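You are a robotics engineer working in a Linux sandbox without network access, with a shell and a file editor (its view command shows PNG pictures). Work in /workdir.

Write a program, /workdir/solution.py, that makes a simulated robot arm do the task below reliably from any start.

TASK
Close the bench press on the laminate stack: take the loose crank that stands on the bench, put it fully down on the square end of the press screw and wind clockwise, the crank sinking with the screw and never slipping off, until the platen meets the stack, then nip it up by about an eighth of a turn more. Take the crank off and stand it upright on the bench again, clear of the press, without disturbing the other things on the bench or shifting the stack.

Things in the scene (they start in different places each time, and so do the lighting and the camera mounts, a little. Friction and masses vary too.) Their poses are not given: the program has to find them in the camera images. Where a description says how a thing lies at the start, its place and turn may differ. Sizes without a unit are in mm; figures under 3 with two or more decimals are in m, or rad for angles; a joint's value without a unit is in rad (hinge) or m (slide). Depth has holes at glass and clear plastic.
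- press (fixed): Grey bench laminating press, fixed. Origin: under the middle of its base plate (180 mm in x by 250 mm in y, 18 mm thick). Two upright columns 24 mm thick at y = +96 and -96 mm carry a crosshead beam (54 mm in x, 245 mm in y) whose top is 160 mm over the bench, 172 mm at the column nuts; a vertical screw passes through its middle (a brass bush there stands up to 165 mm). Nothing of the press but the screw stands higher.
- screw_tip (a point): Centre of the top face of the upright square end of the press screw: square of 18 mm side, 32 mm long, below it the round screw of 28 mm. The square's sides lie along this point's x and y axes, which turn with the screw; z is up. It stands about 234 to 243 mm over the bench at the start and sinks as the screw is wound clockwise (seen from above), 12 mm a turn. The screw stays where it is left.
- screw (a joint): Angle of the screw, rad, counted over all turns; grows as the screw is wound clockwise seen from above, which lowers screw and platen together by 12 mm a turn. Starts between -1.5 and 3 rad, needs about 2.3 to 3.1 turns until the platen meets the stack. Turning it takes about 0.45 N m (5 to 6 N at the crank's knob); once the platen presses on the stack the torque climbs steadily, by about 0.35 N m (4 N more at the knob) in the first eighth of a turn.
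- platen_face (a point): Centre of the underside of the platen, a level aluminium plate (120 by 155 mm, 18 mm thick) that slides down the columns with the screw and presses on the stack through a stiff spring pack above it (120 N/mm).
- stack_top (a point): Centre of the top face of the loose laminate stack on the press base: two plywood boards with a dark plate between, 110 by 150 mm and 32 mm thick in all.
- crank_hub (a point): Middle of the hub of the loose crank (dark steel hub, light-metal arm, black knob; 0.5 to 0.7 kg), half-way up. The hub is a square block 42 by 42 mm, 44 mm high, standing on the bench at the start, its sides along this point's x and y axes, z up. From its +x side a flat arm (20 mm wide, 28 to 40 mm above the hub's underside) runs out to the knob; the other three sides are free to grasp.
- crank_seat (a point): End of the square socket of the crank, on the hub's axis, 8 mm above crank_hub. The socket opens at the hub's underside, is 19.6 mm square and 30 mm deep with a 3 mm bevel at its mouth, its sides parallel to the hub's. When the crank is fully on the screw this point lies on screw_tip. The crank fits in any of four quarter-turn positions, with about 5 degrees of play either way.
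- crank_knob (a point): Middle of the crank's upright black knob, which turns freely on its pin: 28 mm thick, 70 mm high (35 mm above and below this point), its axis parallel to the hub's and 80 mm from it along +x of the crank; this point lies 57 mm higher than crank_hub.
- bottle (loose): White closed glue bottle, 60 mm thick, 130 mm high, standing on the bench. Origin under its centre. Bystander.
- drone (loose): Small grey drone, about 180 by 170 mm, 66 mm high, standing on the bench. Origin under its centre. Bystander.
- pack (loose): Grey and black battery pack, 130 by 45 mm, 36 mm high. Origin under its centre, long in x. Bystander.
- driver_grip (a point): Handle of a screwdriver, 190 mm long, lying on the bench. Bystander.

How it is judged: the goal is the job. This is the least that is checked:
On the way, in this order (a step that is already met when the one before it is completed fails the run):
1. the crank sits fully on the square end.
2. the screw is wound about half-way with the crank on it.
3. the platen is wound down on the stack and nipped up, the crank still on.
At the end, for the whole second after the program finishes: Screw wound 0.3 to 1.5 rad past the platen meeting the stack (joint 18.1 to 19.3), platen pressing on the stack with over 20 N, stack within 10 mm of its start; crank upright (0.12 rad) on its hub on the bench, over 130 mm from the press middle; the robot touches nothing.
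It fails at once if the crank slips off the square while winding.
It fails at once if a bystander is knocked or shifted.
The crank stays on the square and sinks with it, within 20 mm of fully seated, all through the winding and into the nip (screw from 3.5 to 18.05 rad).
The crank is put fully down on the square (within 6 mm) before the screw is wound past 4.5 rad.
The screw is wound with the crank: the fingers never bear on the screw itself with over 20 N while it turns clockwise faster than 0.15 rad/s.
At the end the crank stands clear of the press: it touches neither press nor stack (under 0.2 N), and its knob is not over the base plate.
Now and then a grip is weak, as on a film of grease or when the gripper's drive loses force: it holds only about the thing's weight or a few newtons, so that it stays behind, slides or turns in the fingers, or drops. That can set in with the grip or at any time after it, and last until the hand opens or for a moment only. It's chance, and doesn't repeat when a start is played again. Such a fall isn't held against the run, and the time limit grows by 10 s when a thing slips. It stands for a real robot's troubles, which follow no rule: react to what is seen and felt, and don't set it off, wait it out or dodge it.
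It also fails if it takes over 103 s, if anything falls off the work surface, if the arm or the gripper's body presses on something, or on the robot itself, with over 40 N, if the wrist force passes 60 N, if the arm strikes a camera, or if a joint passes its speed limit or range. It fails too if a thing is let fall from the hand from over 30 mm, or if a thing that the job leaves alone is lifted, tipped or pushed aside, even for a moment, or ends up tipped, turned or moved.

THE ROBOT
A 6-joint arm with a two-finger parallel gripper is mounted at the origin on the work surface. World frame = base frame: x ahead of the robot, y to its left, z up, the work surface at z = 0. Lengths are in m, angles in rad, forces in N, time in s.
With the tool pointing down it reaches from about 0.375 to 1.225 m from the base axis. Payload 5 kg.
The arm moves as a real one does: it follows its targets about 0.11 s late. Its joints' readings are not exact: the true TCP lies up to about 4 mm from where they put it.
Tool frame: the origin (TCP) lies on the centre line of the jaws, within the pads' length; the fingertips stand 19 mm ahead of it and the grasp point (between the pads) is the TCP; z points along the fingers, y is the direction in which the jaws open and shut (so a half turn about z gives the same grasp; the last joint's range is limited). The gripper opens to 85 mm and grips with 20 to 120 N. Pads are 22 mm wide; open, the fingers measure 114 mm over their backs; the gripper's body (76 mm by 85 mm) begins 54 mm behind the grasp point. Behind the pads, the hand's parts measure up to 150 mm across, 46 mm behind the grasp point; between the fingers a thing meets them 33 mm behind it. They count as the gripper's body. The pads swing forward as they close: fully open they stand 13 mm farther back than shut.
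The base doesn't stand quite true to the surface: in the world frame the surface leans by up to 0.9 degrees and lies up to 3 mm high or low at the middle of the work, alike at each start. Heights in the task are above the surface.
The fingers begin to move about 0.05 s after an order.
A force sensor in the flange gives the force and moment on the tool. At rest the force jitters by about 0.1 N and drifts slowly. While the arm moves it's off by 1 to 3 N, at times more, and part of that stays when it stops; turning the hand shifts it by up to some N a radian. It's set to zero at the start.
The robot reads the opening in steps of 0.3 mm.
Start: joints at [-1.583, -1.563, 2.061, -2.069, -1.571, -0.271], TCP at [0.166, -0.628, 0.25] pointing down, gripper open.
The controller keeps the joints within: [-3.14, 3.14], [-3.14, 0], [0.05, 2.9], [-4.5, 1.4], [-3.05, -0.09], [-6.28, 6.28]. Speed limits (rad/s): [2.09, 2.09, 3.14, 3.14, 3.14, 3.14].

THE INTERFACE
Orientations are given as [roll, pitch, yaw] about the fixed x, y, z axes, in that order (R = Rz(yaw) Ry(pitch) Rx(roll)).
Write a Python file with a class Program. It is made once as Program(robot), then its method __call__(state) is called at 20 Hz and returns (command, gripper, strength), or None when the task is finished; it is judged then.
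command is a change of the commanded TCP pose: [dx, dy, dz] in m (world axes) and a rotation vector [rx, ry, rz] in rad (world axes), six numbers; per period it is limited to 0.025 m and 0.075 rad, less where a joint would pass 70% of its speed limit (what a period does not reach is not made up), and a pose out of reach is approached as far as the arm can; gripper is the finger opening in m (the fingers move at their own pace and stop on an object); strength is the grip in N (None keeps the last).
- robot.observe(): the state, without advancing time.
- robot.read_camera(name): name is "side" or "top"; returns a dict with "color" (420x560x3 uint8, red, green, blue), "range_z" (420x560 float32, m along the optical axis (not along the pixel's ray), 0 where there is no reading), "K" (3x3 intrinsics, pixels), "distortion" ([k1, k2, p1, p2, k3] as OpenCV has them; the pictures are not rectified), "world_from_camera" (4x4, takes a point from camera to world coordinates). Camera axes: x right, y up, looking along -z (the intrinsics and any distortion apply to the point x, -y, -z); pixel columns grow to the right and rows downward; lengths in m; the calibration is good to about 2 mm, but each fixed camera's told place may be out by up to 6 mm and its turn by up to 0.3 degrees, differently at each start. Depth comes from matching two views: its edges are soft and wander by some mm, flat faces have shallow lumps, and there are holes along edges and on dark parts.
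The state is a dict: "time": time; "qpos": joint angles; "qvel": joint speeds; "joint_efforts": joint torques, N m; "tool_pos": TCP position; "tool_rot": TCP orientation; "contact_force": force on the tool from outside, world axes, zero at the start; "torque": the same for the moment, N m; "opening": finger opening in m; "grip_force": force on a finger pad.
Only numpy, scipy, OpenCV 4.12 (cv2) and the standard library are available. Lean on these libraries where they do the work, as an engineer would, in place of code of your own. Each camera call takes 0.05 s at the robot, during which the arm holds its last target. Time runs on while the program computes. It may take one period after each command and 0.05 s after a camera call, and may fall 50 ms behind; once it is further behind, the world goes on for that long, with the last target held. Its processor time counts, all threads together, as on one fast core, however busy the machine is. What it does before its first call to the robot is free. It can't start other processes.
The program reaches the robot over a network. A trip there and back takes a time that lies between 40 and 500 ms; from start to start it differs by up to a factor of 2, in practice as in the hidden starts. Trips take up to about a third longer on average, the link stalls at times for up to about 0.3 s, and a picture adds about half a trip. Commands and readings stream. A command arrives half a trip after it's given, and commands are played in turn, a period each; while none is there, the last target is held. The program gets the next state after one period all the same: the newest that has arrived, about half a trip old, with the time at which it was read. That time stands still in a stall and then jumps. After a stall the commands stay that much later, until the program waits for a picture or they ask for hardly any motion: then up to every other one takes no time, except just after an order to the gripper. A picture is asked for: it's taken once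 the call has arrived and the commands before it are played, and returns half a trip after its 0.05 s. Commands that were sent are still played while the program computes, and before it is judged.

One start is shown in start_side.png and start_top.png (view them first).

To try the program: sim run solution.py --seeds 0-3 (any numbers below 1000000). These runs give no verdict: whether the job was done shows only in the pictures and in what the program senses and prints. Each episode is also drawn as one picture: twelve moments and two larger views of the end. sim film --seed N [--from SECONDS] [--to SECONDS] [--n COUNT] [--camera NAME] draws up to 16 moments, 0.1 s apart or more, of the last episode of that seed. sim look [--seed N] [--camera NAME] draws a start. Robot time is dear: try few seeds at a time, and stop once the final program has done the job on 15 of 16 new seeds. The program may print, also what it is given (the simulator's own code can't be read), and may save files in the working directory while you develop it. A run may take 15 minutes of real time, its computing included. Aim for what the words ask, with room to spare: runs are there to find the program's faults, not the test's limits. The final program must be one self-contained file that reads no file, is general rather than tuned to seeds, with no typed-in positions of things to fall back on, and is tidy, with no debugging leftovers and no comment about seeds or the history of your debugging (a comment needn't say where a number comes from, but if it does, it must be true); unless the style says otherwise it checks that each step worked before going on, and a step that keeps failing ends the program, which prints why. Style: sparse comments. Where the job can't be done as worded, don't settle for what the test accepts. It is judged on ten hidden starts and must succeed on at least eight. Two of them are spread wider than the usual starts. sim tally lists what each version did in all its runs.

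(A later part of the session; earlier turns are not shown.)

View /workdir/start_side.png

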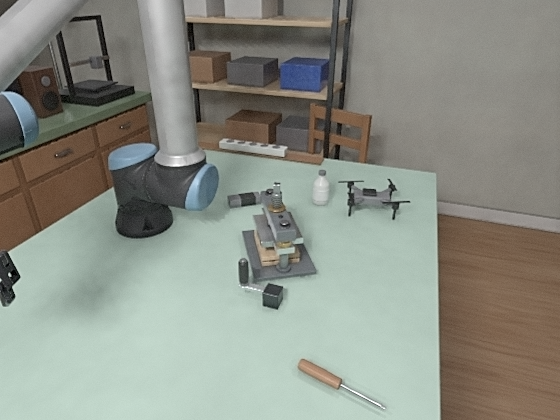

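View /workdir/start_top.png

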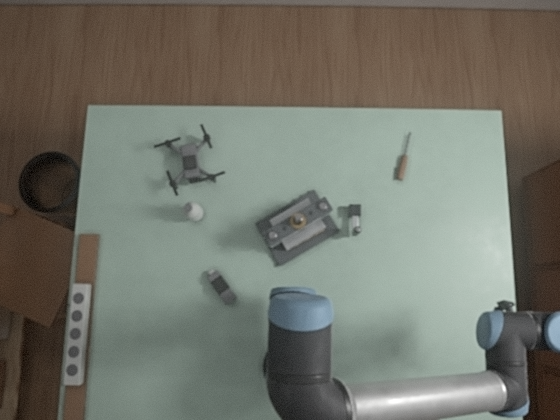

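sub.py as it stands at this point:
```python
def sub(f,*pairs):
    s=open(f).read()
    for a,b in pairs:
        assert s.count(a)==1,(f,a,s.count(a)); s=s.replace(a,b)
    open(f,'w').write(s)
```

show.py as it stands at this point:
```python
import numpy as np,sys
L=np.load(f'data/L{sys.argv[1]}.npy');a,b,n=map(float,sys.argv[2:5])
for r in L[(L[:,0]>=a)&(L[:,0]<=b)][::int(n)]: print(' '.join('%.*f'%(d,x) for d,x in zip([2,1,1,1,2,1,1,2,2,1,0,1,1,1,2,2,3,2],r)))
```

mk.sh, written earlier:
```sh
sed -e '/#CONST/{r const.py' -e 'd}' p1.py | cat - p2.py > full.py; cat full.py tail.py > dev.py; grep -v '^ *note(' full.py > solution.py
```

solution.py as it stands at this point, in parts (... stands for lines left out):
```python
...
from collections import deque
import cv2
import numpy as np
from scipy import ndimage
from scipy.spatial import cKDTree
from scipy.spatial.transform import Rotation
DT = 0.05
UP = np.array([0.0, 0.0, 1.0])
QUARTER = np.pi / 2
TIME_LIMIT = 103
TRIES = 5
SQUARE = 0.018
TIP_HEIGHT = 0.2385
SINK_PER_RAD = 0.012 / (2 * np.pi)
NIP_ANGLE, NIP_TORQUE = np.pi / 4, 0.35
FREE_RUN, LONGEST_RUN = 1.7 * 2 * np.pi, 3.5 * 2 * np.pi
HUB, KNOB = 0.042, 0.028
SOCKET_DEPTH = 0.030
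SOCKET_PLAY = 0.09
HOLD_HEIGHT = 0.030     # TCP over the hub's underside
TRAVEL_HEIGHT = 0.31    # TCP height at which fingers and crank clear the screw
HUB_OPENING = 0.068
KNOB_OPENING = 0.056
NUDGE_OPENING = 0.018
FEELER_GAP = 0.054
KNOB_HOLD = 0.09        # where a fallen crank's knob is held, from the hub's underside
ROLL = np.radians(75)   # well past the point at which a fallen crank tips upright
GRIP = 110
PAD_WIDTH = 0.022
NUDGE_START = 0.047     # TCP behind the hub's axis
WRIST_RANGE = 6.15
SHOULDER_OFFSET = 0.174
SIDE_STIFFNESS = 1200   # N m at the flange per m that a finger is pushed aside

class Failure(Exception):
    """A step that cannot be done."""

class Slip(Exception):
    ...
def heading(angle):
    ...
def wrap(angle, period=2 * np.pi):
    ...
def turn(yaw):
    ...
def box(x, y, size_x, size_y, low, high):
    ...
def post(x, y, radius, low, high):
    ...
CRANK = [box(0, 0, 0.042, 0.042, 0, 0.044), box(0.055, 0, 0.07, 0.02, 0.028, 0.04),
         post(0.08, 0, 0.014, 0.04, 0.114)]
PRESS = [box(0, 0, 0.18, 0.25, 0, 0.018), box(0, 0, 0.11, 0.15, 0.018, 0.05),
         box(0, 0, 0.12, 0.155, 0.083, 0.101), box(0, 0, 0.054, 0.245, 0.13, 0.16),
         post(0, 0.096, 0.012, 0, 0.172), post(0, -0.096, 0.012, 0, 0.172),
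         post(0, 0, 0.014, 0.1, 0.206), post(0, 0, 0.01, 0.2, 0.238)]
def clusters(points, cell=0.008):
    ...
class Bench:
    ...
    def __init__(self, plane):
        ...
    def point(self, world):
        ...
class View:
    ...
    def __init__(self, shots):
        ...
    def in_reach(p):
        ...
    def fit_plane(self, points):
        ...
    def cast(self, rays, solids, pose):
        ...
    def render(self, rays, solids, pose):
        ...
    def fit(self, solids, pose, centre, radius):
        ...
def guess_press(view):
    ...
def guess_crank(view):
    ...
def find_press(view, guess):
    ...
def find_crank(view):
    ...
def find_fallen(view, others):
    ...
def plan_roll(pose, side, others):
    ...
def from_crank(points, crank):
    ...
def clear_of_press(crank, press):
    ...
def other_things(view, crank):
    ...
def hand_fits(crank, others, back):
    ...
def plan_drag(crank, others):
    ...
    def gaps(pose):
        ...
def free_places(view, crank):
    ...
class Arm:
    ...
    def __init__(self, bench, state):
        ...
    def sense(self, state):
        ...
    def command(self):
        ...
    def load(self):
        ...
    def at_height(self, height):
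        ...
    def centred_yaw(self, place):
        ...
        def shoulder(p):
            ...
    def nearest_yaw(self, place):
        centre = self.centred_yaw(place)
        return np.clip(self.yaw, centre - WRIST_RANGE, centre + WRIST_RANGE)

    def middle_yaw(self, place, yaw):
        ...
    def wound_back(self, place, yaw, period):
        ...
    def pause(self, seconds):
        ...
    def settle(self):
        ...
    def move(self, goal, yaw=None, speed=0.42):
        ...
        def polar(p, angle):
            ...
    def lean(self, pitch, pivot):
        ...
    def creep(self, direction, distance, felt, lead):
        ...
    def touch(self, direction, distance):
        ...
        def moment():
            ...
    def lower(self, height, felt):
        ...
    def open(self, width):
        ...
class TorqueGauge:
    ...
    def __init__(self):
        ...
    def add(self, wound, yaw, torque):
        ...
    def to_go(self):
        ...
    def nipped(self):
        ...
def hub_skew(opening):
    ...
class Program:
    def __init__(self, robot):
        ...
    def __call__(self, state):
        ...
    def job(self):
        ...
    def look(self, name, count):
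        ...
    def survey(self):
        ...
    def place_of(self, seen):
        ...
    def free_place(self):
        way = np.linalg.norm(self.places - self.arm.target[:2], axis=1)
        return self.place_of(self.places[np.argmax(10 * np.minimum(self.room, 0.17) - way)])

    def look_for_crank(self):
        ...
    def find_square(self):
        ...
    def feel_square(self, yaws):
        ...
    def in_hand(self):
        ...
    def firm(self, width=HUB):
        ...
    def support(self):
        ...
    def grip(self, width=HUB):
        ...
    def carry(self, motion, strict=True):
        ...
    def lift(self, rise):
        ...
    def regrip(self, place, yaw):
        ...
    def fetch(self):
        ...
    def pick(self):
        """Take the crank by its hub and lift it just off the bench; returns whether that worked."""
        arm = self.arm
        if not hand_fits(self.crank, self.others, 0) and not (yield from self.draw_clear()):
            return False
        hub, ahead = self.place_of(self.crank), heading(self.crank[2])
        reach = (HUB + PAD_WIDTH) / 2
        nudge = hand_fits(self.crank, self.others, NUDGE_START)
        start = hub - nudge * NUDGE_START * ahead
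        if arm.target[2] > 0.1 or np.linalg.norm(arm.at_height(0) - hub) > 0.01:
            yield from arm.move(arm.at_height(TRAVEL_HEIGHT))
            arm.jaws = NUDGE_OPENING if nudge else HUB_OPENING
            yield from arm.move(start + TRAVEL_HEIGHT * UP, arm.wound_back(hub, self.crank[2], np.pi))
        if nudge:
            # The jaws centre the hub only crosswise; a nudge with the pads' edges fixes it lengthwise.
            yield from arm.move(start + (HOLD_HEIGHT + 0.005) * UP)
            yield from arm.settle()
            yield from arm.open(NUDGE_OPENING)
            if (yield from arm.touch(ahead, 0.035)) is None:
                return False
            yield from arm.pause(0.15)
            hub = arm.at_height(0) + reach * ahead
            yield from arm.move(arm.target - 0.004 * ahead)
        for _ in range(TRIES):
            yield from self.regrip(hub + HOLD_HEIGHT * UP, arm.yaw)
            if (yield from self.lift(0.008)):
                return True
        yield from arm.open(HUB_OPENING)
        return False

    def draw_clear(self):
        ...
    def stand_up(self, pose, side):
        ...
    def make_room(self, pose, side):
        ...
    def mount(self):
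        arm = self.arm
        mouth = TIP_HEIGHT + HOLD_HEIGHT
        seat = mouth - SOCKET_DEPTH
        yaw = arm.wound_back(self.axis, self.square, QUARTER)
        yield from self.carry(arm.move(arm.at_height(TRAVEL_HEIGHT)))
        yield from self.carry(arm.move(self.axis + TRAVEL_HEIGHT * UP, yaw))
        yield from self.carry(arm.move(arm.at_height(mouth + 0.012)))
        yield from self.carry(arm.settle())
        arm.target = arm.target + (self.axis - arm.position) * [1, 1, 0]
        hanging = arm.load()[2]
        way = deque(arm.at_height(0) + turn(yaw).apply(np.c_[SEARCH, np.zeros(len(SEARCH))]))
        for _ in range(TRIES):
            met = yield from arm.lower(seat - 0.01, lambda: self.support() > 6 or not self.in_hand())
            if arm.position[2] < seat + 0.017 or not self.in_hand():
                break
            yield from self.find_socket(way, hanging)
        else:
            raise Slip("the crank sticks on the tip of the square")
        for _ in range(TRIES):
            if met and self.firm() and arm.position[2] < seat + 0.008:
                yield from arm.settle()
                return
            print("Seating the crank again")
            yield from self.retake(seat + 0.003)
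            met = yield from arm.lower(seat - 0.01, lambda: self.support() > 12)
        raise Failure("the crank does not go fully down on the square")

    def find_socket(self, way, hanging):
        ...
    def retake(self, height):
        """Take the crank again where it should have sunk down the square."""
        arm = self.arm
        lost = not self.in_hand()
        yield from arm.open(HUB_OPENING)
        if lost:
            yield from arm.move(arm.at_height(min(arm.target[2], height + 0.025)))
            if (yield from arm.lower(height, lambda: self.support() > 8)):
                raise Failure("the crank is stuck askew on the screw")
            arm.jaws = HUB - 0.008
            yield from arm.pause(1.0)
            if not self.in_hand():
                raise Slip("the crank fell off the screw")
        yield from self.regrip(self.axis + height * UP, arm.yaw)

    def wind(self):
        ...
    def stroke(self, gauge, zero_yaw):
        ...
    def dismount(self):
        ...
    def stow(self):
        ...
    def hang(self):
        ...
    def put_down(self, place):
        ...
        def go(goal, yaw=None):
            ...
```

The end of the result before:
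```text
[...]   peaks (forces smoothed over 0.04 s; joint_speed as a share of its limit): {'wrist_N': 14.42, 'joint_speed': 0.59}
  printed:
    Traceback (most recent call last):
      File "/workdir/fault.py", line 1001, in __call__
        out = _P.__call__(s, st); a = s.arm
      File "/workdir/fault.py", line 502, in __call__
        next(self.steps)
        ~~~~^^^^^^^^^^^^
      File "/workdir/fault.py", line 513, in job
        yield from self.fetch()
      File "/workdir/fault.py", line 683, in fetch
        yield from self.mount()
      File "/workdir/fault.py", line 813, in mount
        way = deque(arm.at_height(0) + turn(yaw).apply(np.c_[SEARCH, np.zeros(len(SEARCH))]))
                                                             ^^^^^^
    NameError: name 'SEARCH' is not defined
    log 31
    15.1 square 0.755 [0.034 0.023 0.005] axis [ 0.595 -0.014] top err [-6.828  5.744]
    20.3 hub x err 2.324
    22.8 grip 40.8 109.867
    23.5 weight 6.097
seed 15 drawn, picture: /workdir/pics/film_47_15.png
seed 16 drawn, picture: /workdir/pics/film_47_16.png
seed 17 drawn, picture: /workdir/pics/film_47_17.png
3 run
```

```bash
cd /workdir; cat > lint.py <<'E'
import dis,builtins,solution,types,re
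src=open('solution.py').read()
def walk(c):
    for i in dis.get_instructions(c):
        assert not(i.opname=='LOAD_GLOBAL' and not hasattr(solution,i.argval) and not hasattr(builtins,i.argval)),i.argval
    for k in c.co_consts:
        if isinstance(k,types.CodeType): walk(k)
walk(compile(src,'s','exec'))
for n in vars(solution):
    if not n.startswith('__') and len(re.findall(r'\b'+n+r'\b',src))<2 and n!='Program': print('unused',n)
E
echo 'python3 lint.py' >> mk.sh
python3 - <<'E'
from sub import sub
sub('const.py',('WRIST_RANGE','SEARCH = np.array([[8, 0], [-8, 0], [-8, 1.4], [8, 1.4], [8, -1.4], [-8, -1.4]]) / 1000\nWRIST_RANGE'))
sub('p3.py',('''            if met and self.firm() and arm''','''            centred = np.linalg.norm(arm.at_height(0) - self.axis) < 0.0015
            if met and centred and self.firm() and arm'''),
('self.retake(seat + 0.003)','self.retake(np.clip(arm.position[2], seat - 0.003, seat + 0.003))'),
('self.support() > 12','self.support() > 8'))
E
sh mk.sh && sed 's/hub = arm.at_height(0) + reach \* ahead/hub = arm.at_height(0) + (reach+.0045) * ahead/' dev.py > fault.py && sim run fault.py --seeds 15-17; sim tally | tail -3
```

```text
seed 15: ran (88.03 s, 0.12 s of it while the program computed)
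  peaks (forces smoothed over 0.04 s; joint_speed as a share of its limit): {'wrist_N': 25.14, 'joint_speed': 0.6}
  printed:
    log 36
    17.1 square 0.635 [0.099 0.079 0.135] axis [0.471 0.016] top err [1.541 1.928]
    17.1 drag [0.4   0.252 1.77 ] [0.415 0.343 1.205]
    21.0 grip 25.296 107.798
    28.6 hub x err 1.563
    31.1 grip 40.8 109.487
    31.9 weight 5.704
    35.0 insert
    38.5 inserted True 267.016 112.141 [0.306 0.228]
    43.7 insert
    50.5 inserted True 236.988 112.448 [-3.767  0.204]
    Seating the crank again
    52.5 grip 40.8 110.204
    71.5 grip 40.8 109.815
    75.8 nipped 16.553 screw 18.638 206.15
    77.4 weight 5.992
    83.6 down True 31.972 False
    86.1 crank seen [ 0.432 -0.497  4.448]
    Done: the press is nipped up and the crank is back on the bench
seed 16: ran (85.96 s, 0.12 s of it while the program computed)
  peaks (forces smoothed over 0.04 s; joint_speed as a share of its limit): {'wrist_N': 19.18, 'joint_speed': 0.46}
  printed:
    log 35
    16.2 square 0.52 [-0.386 -0.067 -0.402] axis [0.461 0.039] top err [-2.015 -7.996]
    16.2 drag [0.576 0.34  2.569] [0.529 0.363 2.762]
    20.4 grip 25.568 107.766
    27.1 hub x err 4.007
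    29.5 grip 40.8 111.063
    30.2 weight 5.622
    33.2 insert
    36.2 inserted True 267.742 112.091 [0.283 0.28 ]
    41.3 insert
    48.0 inserted True 237.748 112.677 [-4.235  0.362]
    Seating the crank again
    49.8 grip 41.888 19.202
    51.3 grip 40.8 110.228
    70.1 grip 40.8 109.927
    74.9 nipped 17.433 screw 18.579 205.459
    76.4 weight 5.765
    80.5 down True 40.409 False
    84.1 crank seen [0.722 0.066 3.481]
    Done: the press is nipped up and the crank is back on the bench
seed 17: ran (70.48 s, 0.15 s of it while the program computed)
  peaks (forces smoothed over 0.04 s; joint_speed as a share of its limit): {'wrist_N': 24.16, 'joint_speed': 0.59}
  printed:
    log 34
    14.8 square 0.755 [ 0.158 -0.015  0.039] axis [ 0.595 -0.014] top err [-6.866  5.756]
    19.9 hub x err 1.431
    22.2 grip 40.8 109.823
    22.9 weight 6.001
    26.0 insert
    28.1 inserted True 265.676 112.7 [0.527 0.28 ]
    30.1 insert
    33.9 inserted True 235.904 113.061 [4.547 0.334]
    Seating the crank again
    35.6 grip 40.8 110.423
    54.8 grip 40.8 110.466
    58.9 nipped 16.294 screw 18.674 205.75
    60.2 weight 6.855
    66.3 down True 31.249 False
    68.7 crank seen [ 0.403 -0.6    1.742]
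    Done: the press is nipped up and the crank is back on the bench
seed 15 drawn, picture: /workdir/pics/film_50_15.png
seed 16 drawn, picture: /workdir/pics/film_50_16.png
seed 17 drawn, picture: /workdir/pics/film_50_17.png
3 run
version 20, fault.py: 3 runs, on seeds 15-17; peak wrist force 15 N, highest fall 0 mm, largest shift of a thing to be left alone 0 mm
version 21, fault.py: 3 runs, on seeds 15-17; peak wrist force 25 N, highest fall 0 mm, largest shift of a thing to be left alone 0 mm
The program as it stands hasn't run.
```

```bash
cd /workdir; python3 show.py 35 79.2 81.2 2; sed -i 's/np.minimum(self.room, 0.17)/np.minimum(self.room, 0.145)/' p3.py; sh mk.sh; sed -n '/^class Program/,$p' solution.py; awk 'length>120' solution.py; wc -l solution.py
```

```text
79.22 717.0 73.0 70.0 -2.78 716.5 73.1 69.55 -2.78 40.8 111 -5.9 4.3 -5.0 0.21 0.22 0.190 2.64
79.31 717.0 73.0 67.2 -2.78 716.6 73.1 69.57 -2.78 40.8 111 -5.3 3.9 -4.6 0.22 0.23 0.197 2.64
79.42 717.0 73.0 56.0 -2.78 716.6 73.1 69.58 -2.78 40.8 111 -6.0 3.8 -4.8 0.23 0.23 0.194 2.64
79.53 717.0 73.0 44.8 -2.78 716.7 73.1 69.31 -2.78 40.8 111 -6.1 4.1 -3.7 0.23 0.23 0.202 2.64
79.62 717.0 73.0 42.0 -2.78 717.0 73.0 64.97 -2.78 40.8 111 -5.3 3.7 -3.1 0.24 0.20 0.198 2.64
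79.72 717.0 73.0 42.0 -2.78 716.8 73.0 55.07 -2.78 40.8 111 -4.5 4.0 -3.6 0.24 0.23 0.197 2.64
79.83 717.0 73.0 42.0 -2.78 716.4 73.1 44.89 -2.78 40.8 111 -5.8 3.9 -5.8 0.24 0.24 0.205 2.64
79.92 717.0 73.0 42.0 -2.78 716.4 73.1 42.01 -2.78 40.8 111 -5.4 4.4 -5.5 0.25 0.21 0.191 2.64
80.01 717.0 73.0 42.0 -2.78 716.5 73.1 41.61 -2.78 40.8 111 -5.8 4.4 -4.8 0.25 0.21 0.193 2.64
80.12 717.0 73.0 41.6 -2.78 716.6 73.1 41.59 -2.78 40.8 111 -5.6 4.4 -4.7 0.25 0.22 0.205 2.64
80.22 717.0 73.0 40.7 -2.78 716.6 73.1 41.60 -2.78 40.8 111 -5.9 4.3 -4.8 0.25 0.22 0.192 2.64
80.31 717.0 73.0 39.9 -2.78 716.6 73.1 41.58 -2.78 40.8 111 -5.7 4.4 -4.5 0.25 0.21 0.196 2.64
80.42 717.0 73.0 39.1 -2.78 716.6 73.1 41.10 -2.78 41.3 61 -6.0 4.6 -3.8 0.24 0.26 0.199 2.64
80.53 717.0 73.0 40.4 -2.78 716.8 73.0 40.41 -2.78 41.3 36 -5.9 6.1 1.6 0.60 0.32 0.186 2.64
80.62 717.0 73.0 40.4 -2.78 717.1 73.1 39.92 -2.78 41.3 36 -5.4 6.4 2.6 0.77 0.16 0.177 2.64
80.72 717.0 73.0 40.4 -2.78 717.2 73.1 39.41 -2.78 43.0 0 -5.5 4.8 -0.2 0.22 0.27 0.202 2.64
80.83 717.0 73.0 40.4 -2.78 717.0 73.0 40.08 -2.78 57.1 0 -6.0 4.1 1.0 0.22 0.26 0.206 2.64
80.92 717.0 73.0 43.4 -2.78 717.0 73.0 40.38 -2.78 68.0 0 -6.3 4.3 0.5 0.22 0.27 0.197 2.64
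81.03 717.0 73.0 58.2 -2.78 717.0 73.0 40.40 -2.78 68.0 0 -5.9 4.3 0.4 0.22 0.27 0.203 2.64
81.12 717.0 73.0 84.8 -2.78 716.9 73.0 40.69 -2.78 68.0 0 -6.1 4.3 -0.4 0.21 0.28 0.199 2.64
class Program:
    def __init__(self, robot):
        self.robot = robot
        self.arm = None
        self.steps = self.job()

    def __call__(self, state):
        if self.arm:
            self.arm.sense(state)
        try:
            next(self.steps)
        except StopIteration:
            return None
        except Failure as why:
            print("Stopped:", why)
            return None
        return self.arm.command()

    def job(self):
        self.survey()
        yield from self.find_square()
        yield from self.fetch()
        yield from self.wind()
        yield from self.dismount()
        yield from self.stow()
        print("Done: the press is nipped up and the crank is back on the bench")

    # Seeing and feeling

    def look(self, name, count):
        return View([self.robot.read_camera(name) for _ in range(count)])

    def survey(self):
        for _ in range(TRIES):
            top = self.look("top", 2)
            self.press, self.crank = find_press(top, guess_press(top)), find_crank(top)
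            if self.press is not None and self.crank is not None:
                break
        else:
            raise Failure("cannot find the " + ("press" if self.press is None else "crank"))
        side = self.look("side", 1)
        sightings = [p for p in (self.press, find_press(side, self.press)) if p is not None]
        self.axis = np.r_[np.mean(sightings, axis=0)[:2], 0]
        self.places, self.room = free_places(top, self.crank)
        self.others = other_things(top, self.crank)
        self.arm = Arm(Bench((top.bench.plane + side.bench.plane) / 2), self.robot.observe())
        self.home_bearing = np.arctan2(self.arm.target[1], self.arm.target[0])

    def place_of(self, seen):
        """A place seen by the top camera, corrected by where the screw was felt."""
        return self.axis + np.r_[seen[:2] - self.press[:2], 0]

    def free_place(self):
        way = np.linalg.norm(self.places - self.arm.target[:2], axis=1)
        return self.place_of(self.places[np.argmax(10 * np.minimum(self.room, 0.145) - way)])

    def look_for_crank(self):
        """Find the crank on the bench, standing it up if it has fallen over."""
        arm = self.arm
        for _ in range(TRIES):
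            bearing = max(np.arctan2(arm.target[1], arm.target[0]) - 1.1, self.home_bearing)
            aside = 0.55 * heading(bearing) + TRAVEL_HEIGHT * UP
            yield from arm.move(arm.at_height(TRAVEL_HEIGHT))
            yield from arm.move(aside, arm.nearest_yaw(aside))
            top = self.look("top", 2)
            self.crank = find_crank(top)
            if self.crank is not None:
                return
            fallen = find_fallen(top, self.others)
            if fallen:
                print("Standing the fallen crank up")
                yield from self.stand_up(*fallen)
        raise Failure("the crank is not standing on the bench and cannot be stood up")

    def find_square(self):
        arm = self.arm
        arm.jaws = FEELER_GAP
        yaws = arm.centred_yaw(self.axis) + 2.0 + np.arange(3) * np.pi / 3
        yield from arm.move(self.axis + TRAVEL_HEIGHT * UP, yaws[0])
        for _ in range(2):
            if (yield from self.feel_square(yaws)):
                return
            yaws = yaws[::-1]
        raise Failure("the end of the screw does not feel like the square")

    def feel_square(self, yaws):
        """Touch the square from both sides at each yaw: the middles give its axis, the widths its turn."""
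        arm = self.arm
        corner, height = SQUARE / np.sqrt(2), (TIP_HEIGHT - 0.002) * UP
        normals = np.array([heading(yaw + QUARTER) * (-1) ** k for k, yaw in enumerate(yaws)])
        widths, middles = [], []
        yield from arm.move(self.axis + height, speed=0.2)
        for yaw, normal, doubt in zip(yaws, normals, (0.011, 0.011, 0.002)):
            yield from arm.move(self.axis + height + normal * (FEELER_GAP / 2 - corner - doubt), yaw)
            first = yield from arm.touch(normal, 0.03)
            if first is None:
                return False
            yield from arm.move(arm.target + normal * (first - FEELER_GAP + 2 * corner + 0.001 - arm.target @ normal))
            second = yield from arm.touch(-normal, 0.015)
            if second is None:
                return False
            yield from arm.move(arm.target + 0.006 * normal)
            widths.append(FEELER_GAP - first - second)
            middles.append((first - second) / 2)
            used = normals[:len(middles)]
            self.axis = self.axis + np.linalg.lstsq(used, middles - used @ self.axis, rcond=None)[0]
        turns = np.arange(0, QUARTER, 0.005)
        skew = turns[:, None] - yaws
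        misfit = widths - SQUARE * (abs(np.cos(skew)) + abs(np.sin(skew)))
        best = np.argmin(misfit.std(1))
        self.square = turns[best]
        return abs(misfit[best]).max() < 0.001

    # Holding the crank

    def in_hand(self):
        return self.arm.jaws < HUB and self.arm.opening > HUB - 0.005

    def firm(self, width=HUB):
        return -0.005 < self.arm.opening - width < 0.001 and self.arm.grip_force > GRIP / 2

    def support(self):
        """Upward force on the hand, from the level at which the crank just rests on something."""
        return self.arm.wrench[2] - self.empty_force

    def grip(self, width=HUB):
        arm = self.arm
        yield from arm.settle()
        self.empty_force = arm.load()[2]
        arm.strength = GRIP
        for gap in (16, 10, 6, 3, 1, 0, -1, -2, -4, -10):
            arm.jaws = width + gap / 1000
            yield
        end = arm.time + 1.0
        while arm.time < end and not self.firm(width):
            yield
        yield from arm.pause(0.2)
        self.pad_force, self.shifted = arm.grip_force, False
        return self.firm(width)

    def carry(self, motion, strict=True):
        """Run a motion with the crank in hand. The pad force changes when the hub slides on the pads."""
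        for _ in motion:
            yield
            self.shifted |= not self.firm() or abs(self.arm.grip_force - self.pad_force) > 3
            if not self.in_hand():
                raise Slip("the crank left the fingers")
            if strict and self.shifted:
                raise Slip("the crank moved in the fingers")

    def lift(self, rise):
        """Raise the crank a little; returns whether it came along, firmly held."""
        arm = self.arm
        try:
            yield from self.carry(arm.move(arm.target + rise * UP, speed=0.04))
            yield from self.carry(arm.settle())
            if self.empty_force - arm.load()[2] < 3.5:
                raise Slip("the crank stayed behind")
        except Slip as why:
            print("Gripping again:", why)
            return False
        return True

    def regrip(self, place, yaw):
        """Let go, and take the hub at place, turning the hand to meet it if it sits askew."""
        arm = self.arm
        for attempt in range(TRIES):
            yield from arm.open(HUB_OPENING)
            if abs(yaw - arm.yaw) > QUARTER:
                yield from arm.move(place + 0.08 * UP)
                yield from arm.move(arm.target, yaw)
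            yield from arm.move(place, yaw, speed=0.3)
            if (yield from self.grip()):
                return
            yaw += (-1) ** attempt * hub_skew(arm.opening)
        raise Failure("cannot get a firm grip on the hub")

    # The steps of the job

    def fetch(self):
        arm = self.arm
        for _ in range(TRIES):
            if not (yield from self.pick()):
                yield from self.look_for_crank()
                continue
            place, knob_side = arm.at_height(0), self.crank[2] - arm.yaw
            try:
                yield from self.mount()
                return
            except Slip as why:
                print("Fetching the crank afresh:", why)
            if np.linalg.norm(arm.at_height(0) - place) > 0.05:
                place = self.free_place()
                yield from arm.move(arm.at_height(TRAVEL_HEIGHT))
            if (yield from self.put_down(place)):
                self.crank = np.r_[(arm.target - self.axis + self.press)[:2], arm.yaw + knob_side]
            else:
                yield from self.look_for_crank()
        raise Failure("cannot get the crank on the square")

    def pick(self):
        """Take the crank by its hub and lift it just off the bench; returns whether that worked."""
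        arm = self.arm
        if not hand_fits(self.crank, self.others, 0) and not (yield from self.draw_clear()):
            return False
        hub, ahead = self.place_of(self.crank), heading(self.crank[2])
        reach = (HUB + PAD_WIDTH) / 2
        nudge = hand_fits(self.crank, self.others, NUDGE_START)
        start = hub - nudge * NUDGE_START * ahead
        if arm.target[2] > 0.1 or np.linalg.norm(arm.at_height(0) - hub) > 0.01:
            yield from arm.move(arm.at_height(TRAVEL_HEIGHT))
            arm.jaws = NUDGE_OPENING if nudge else HUB_OPENING
            yield from arm.move(start + TRAVEL_HEIGHT * UP, arm.wound_back(hub, self.crank[2], np.pi))
        if nudge:
            # The jaws centre the hub only crosswise; a nudge with the pads' edges fixes it lengthwise.
            yield from arm.move(start + (HOLD_HEIGHT + 0.005) * UP)
            yield from arm.settle()
            yield from arm.open(NUDGE_OPENING)
            if (yield from arm.touch(ahead, 0.035)) is None:
                return False
            yield from arm.pause(0.15)
            hub = arm.at_height(0) + reach * ahead
            yield from arm.move(arm.target - 0.004 * ahead)
        for _ in range(TRIES):
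            yield from self.regrip(hub + HOLD_HEIGHT * UP, arm.yaw)
            if (yield from self.lift(0.008)):
                return True
        yield from arm.open(HUB_OPENING)
        return False

    def draw_clear(self):
        """Slide a hemmed-in crank into the open by its knob, which stands above its neighbours."""
        arm = self.arm
        goal = plan_drag(self.crank, self.others)
        if goal is None:
            raise Failure("the crank is too hemmed in to be taken")
        start, end = (self.place_of(pose) + 0.08 * heading(pose[2]) for pose in (self.crank, goal))
        arm.jaws = KNOB_OPENING
        yield from arm.move(arm.at_height(TRAVEL_HEIGHT))
        yield from arm.move(start + TRAVEL_HEIGHT * UP, arm.wound_back(start, self.crank[2] + 0.5, np.pi) - 0.5)
        yield from arm.move(arm.at_height(0.105))
        held = yield from self.grip(KNOB)
        if held:
            yield from arm.move(end + 0.1055 * UP, speed=0.08)
            yield from arm.settle()
            held = self.firm(KNOB)
        yield from arm.open(KNOB_OPENING)
        self.crank = goal
        return held

    def stand_up(self, pose, side):
        """Roll a fallen crank over its hub's lower edge by the knob."""
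        arm = self.arm
        if plan_roll(pose, side, self.others) is None:
            pose = yield from self.make_room(pose, side)
        lean = plan_roll(pose, side, self.others)
        along = side * heading(pose[2] + QUARTER)
        pivot = self.place_of(pose) + 0.08 * heading(pose[2])
        hold = pivot + KNOB_HOLD * along + (HUB / 2 + 0.007) * UP
        yaw = arm.middle_yaw(hold, pose[2] + QUARTER)
        sign = np.sign(heading(yaw) @ along)
        arm.jaws = KNOB_OPENING
        yield from arm.move(np.r_[hold[:2], arm.target[2]], yaw)
        yield from arm.move(hold + 0.06 * UP)
        yield from arm.lean(sign * lean, arm.target)
        yield from arm.move(hold, speed=0.15)
        if (yield from self.grip(KNOB)):
            yield from arm.move(hold + 0.008 * UP)
            yield from arm.lean(sign * (lean - ROLL), pivot + 0.008 * UP)
            yield from arm.pause(0.15)
        yield from arm.open(KNOB_OPENING)
        yield from arm.move(arm.target + 0.07 * (np.sin(arm.pitch) * heading(yaw) + UP), speed=0.15)
        yield from arm.lean(0, arm.target)

    def make_room(self, pose, side):
        """Move a fallen crank, still on its side, to where it can be rolled; returns its new pose."""
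        arm = self.arm
        roomy = self.places[self.room > min(0.16, self.room.max() - 0.01)][::15]
        middle = side * 0.022 * np.array([0, 1, 0])
        options = [(np.r_[place, 0], change) for place in roomy for change in np.arange(-3, 4) * np.pi / 4]
        for place, change in sorted(options, key=lambda o: np.linalg.norm(o[0][:2] - pose[:2]) + 0.2 * abs(o[1])):
            new = np.r_[(place - turn(pose[2] + change).apply(middle))[:2], pose[2] + change]
            if plan_roll(new, side, self.others) is not None:
                break
        else:
            raise Failure("no room to stand the fallen crank up")
        hub = self.place_of(pose) + turn(pose[2]).apply(middle)
        arm.jaws = HUB_OPENING
        yield from arm.move(hub + TRAVEL_HEIGHT * UP, arm.middle_yaw(hub, pose[2] + change / 2) - change / 2)
        yield from arm.move(arm.at_height(0.026))
        if not (yield from self.grip(0.044)):
            raise Failure("cannot grip the fallen crank")
        way = np.linspace(hub, place, 10) + 0.05 * UP
        yield from arm.move(arm.at_height(0.05 if self.others.query(way)[0].min() > 0.15 else TRAVEL_HEIGHT))
        yield from arm.move(self.place_of(place) + arm.target[2] * UP, arm.yaw + change)
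        yield from arm.move(arm.at_height(0.033))
        yield from arm.settle()
        if not self.firm(0.044):
            raise Failure("the fallen crank slipped again")
        yield from arm.open(HUB_OPENING)
        yield from arm.move(arm.at_height(0.09))
        return new

    def mount(self):
        arm = self.arm
        mouth = TIP_HEIGHT + HOLD_HEIGHT
        seat = mouth - SOCKET_DEPTH
        yaw = arm.wound_back(self.axis, self.square, QUARTER)
        yield from self.carry(arm.move(arm.at_height(TRAVEL_HEIGHT)))
        yield from self.carry(arm.move(self.axis + TRAVEL_HEIGHT * UP, yaw))
        yield from self.carry(arm.move(arm.at_height(mouth + 0.012)))
        yield from self.carry(arm.settle())
        arm.target = arm.target + (self.axis - arm.position) * [1, 1, 0]
        hanging = arm.load()[2]
        way = deque(arm.at_height(0) + turn(yaw).apply(np.c_[SEARCH, np.zeros(len(SEARCH))]))
        for _ in range(TRIES):
            met = yield from arm.lower(seat - 0.01, lambda: self.support() > 6 or not self.in_hand())
            if arm.position[2] < seat + 0.017 or not self.in_hand():
                break
            yield from self.find_socket(way, hanging)
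        else:
            raise Slip("the crank sticks on the tip of the square")
        for _ in range(TRIES):
            centred = np.linalg.norm(arm.at_height(0) - self.axis) < 0.0015
            if met and centred and self.firm() and arm.position[2] < seat + 0.008:
                yield from arm.settle()
                return
            print("Seating the crank again")
            yield from self.retake(np.clip(arm.position[2], seat - 0.003, seat + 0.003))
            met = yield from arm.lower(seat - 0.01, lambda: self.support() > 8)
        raise Failure("the crank does not go fully down on the square")

    def find_socket(self, way, hanging):
        """Slide the crank lightly over the tip along way until the tip stops bearing it."""
        arm = self.arm
        arm.target = arm.target - 0.0002 * UP
        yield from arm.pause(0.6)
        while way:
            leg = way[0] - arm.at_height(0)
            length = np.linalg.norm(leg)
            if length > 0.0005 and (yield from arm.creep(leg / length, length, lambda: arm.wrench[2] - hanging < 2, 0.002)):
                yield from arm.move(np.r_[(arm.position + 0.0005 * leg / length)[:2], arm.target[2]])
                yield from arm.pause(0.3)
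                return
            way.popleft()
        raise Slip("the socket does not find the square")

    def retake(self, height):
        """Take the crank again where it should have sunk down the square."""
        arm = self.arm
        lost = not self.in_hand()
        yield from arm.open(HUB_OPENING)
        if lost:
            yield from arm.move(arm.at_height(min(arm.target[2], height + 0.025)))
            if (yield from arm.lower(height, lambda: self.support() > 8)):
                raise Failure("the crank is stuck askew on the screw")
            arm.jaws = HUB - 0.008
            yield from arm.pause(1.0)
            if not self.in_hand():
                raise Slip("the crank fell off the screw")
        yield from self.regrip(self.axis + height * UP, arm.yaw)

    def wind(self):
        arm = self.arm
        gauge = TorqueGauge()
        zero_yaw, slips = arm.yaw, 0
        while True:
            held_yaw = yield from self.stroke(gauge, zero_yaw)
            if not self.firm():
                slips += 1
                if slips > TRIES:
                    raise Failure("the grip keeps giving way while winding")
                print("Gripping again: the grip gave way while winding")
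                yield from arm.settle()
                yaw = min(held_yaw, arm.yaw + hub_skew(arm.opening))
                height = arm.target[2] + (yaw - arm.yaw) * SINK_PER_RAD
                yield from self.regrip(self.axis + height * UP, yaw)
                continue
            yield from arm.pause(0.15)
            yield from arm.move(arm.target, arm.yaw + SOCKET_PLAY)
            if gauge.nipped():
                return
            back = np.pi * min(3, np.ceil((LONGEST_RUN - zero_yaw + arm.yaw) / np.pi))
            zero_yaw += back
            yield from self.regrip(self.axis + arm.target[2] * UP, arm.yaw + back)

    def stroke(self, gauge, zero_yaw):
        """Wind until nipped up, out of wrist travel or slipping; returns the last yaw with a firm grip."""
        arm = self.arm
        last_yaw = arm.centred_yaw(self.axis) - WRIST_RANGE
        held_yaw, loaded_yaw, rate = arm.yaw, arm.yaw - 0.25, 0.0
        end = arm.time + 25
        while self.firm() and not gauge.nipped() and arm.true_yaw > last_yaw + 0.03:
            held_yaw, wound = arm.true_yaw, zero_yaw - arm.true_yaw
            if wound > LONGEST_RUN or arm.time > end:
                raise Failure("the platen does not meet the stack")
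            if arm.fresh and arm.true_yaw < loaded_yaw:
                gauge.add(wound, arm.true_yaw, arm.wrench[5])
            goal = max(last_yaw, min(arm.true_yaw - gauge.to_go(), loaded_yaw - 0.03))
            room = max(0.0, arm.yaw - goal)
            rate = min(1.45, rate + 0.3, room / DT, np.sqrt(10 * room))
            give = np.clip(2e-6 * (self.support() - 2), -2e-5, 5e-5)
            arm.yaw -= rate * DT
            arm.target = arm.target + (give - rate * DT * SINK_PER_RAD) * UP
            yield
        return held_yaw

    def dismount(self):
        arm = self.arm
        seat = arm.target[2]
        yield from arm.settle()
        for _ in range(TRIES):
            try:
                if self.shifted:
                    yield from self.retake(seat)
            except Slip as why:
                print("Looking for the crank:", why)
                return
            if (yield from self.lift(0.018)):
                yield from arm.move(arm.at_height(seat + SOCKET_DEPTH + 0.035), speed=0.12)
                while arm.position[2] < arm.target[2] - 0.01:
                    yield
                if self.in_hand():
                    return
            self.shifted = True
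        raise Failure("cannot lift the crank off the square")

    def stow(self):
        arm = self.arm
        for _ in range(TRIES):
            yield from self.put_down(self.free_place())
            if arm.time > TIME_LIMIT - 8:
                print("No time left for a last look at the crank")
                yield from arm.move(arm.target + 0.06 * UP)
                return
            yield from self.look_for_crank()
            if clear_of_press(self.crank, self.press):
                return
            yield from self.pick()
        raise Failure("cannot stand the crank clear of the press")

    def hang(self):
        """How far the crank reaches below the TCP, by the side camera."""
        yield from self.arm.pause(0.2)
        x, y, z = turn(-self.arm.yaw).apply(self.look("side", 1).points - self.arm.target).T
        below = np.sort(-z[(abs(x) < 0.12) & (abs(y) < 0.035) & (z < 0) & (z > 0.02 - self.arm.target[2])])
        gaps = np.flatnonzero(below[3:] - below[:-3] > 0.008)
        if len(below) < 10:
            return 0.08
        return below[gaps[0]] if len(gaps) else below[-2]

    def put_down(self, place):
        """Stand the crank at place; returns False if it was lost on the way or came down askew."""
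        arm = self.arm

        def go(goal, yaw=None):
            return self.carry(arm.move(goal, yaw), strict=False)
        if not self.in_hand():
            return False
        try:
            yield from go(place + arm.target[2] * UP, arm.nearest_yaw(place))
            if not self.shifted:
                yield from go(arm.at_height(0.07))
                yield from self.carry(arm.settle(), strict=False)
            hang = HOLD_HEIGHT
            if self.shifted:
                yield from go(arm.at_height(min(arm.target[2], 0.13)))
                hang = max(hang, (yield from self.hang())) + 0.003
            yield from go(arm.at_height(min(arm.target[2], hang + 0.012)))
            yield from self.carry(arm.settle(), strict=False)
        except Slip as why:
            print("Looking for the crank:", why)
            return False
        hanging = arm.load()[2]
        met = yield from arm.lower(HOLD_HEIGHT - 0.01, lambda: arm.wrench[2] - hanging > 3)
        level = arm.position[2] < HOLD_HEIGHT + 0.01
        if self.shifted and arm.position[2] > HOLD_HEIGHT + 0.004:
            # A light grip lets the bench turn a tilted crank level again.
            arm.jaws = HUB - 0.0002
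            yield from arm.pause(0.5)
            yield from arm.lower(HOLD_HEIGHT, lambda: arm.wrench[2] - hanging > 14)
        yield from arm.open(HUB_OPENING)
        return level
            if length > 0.0005 and (yield from arm.creep(leg / length, length, lambda: arm.wrench[2] - hanging < 2, 0.002)):
975 solution.py
```

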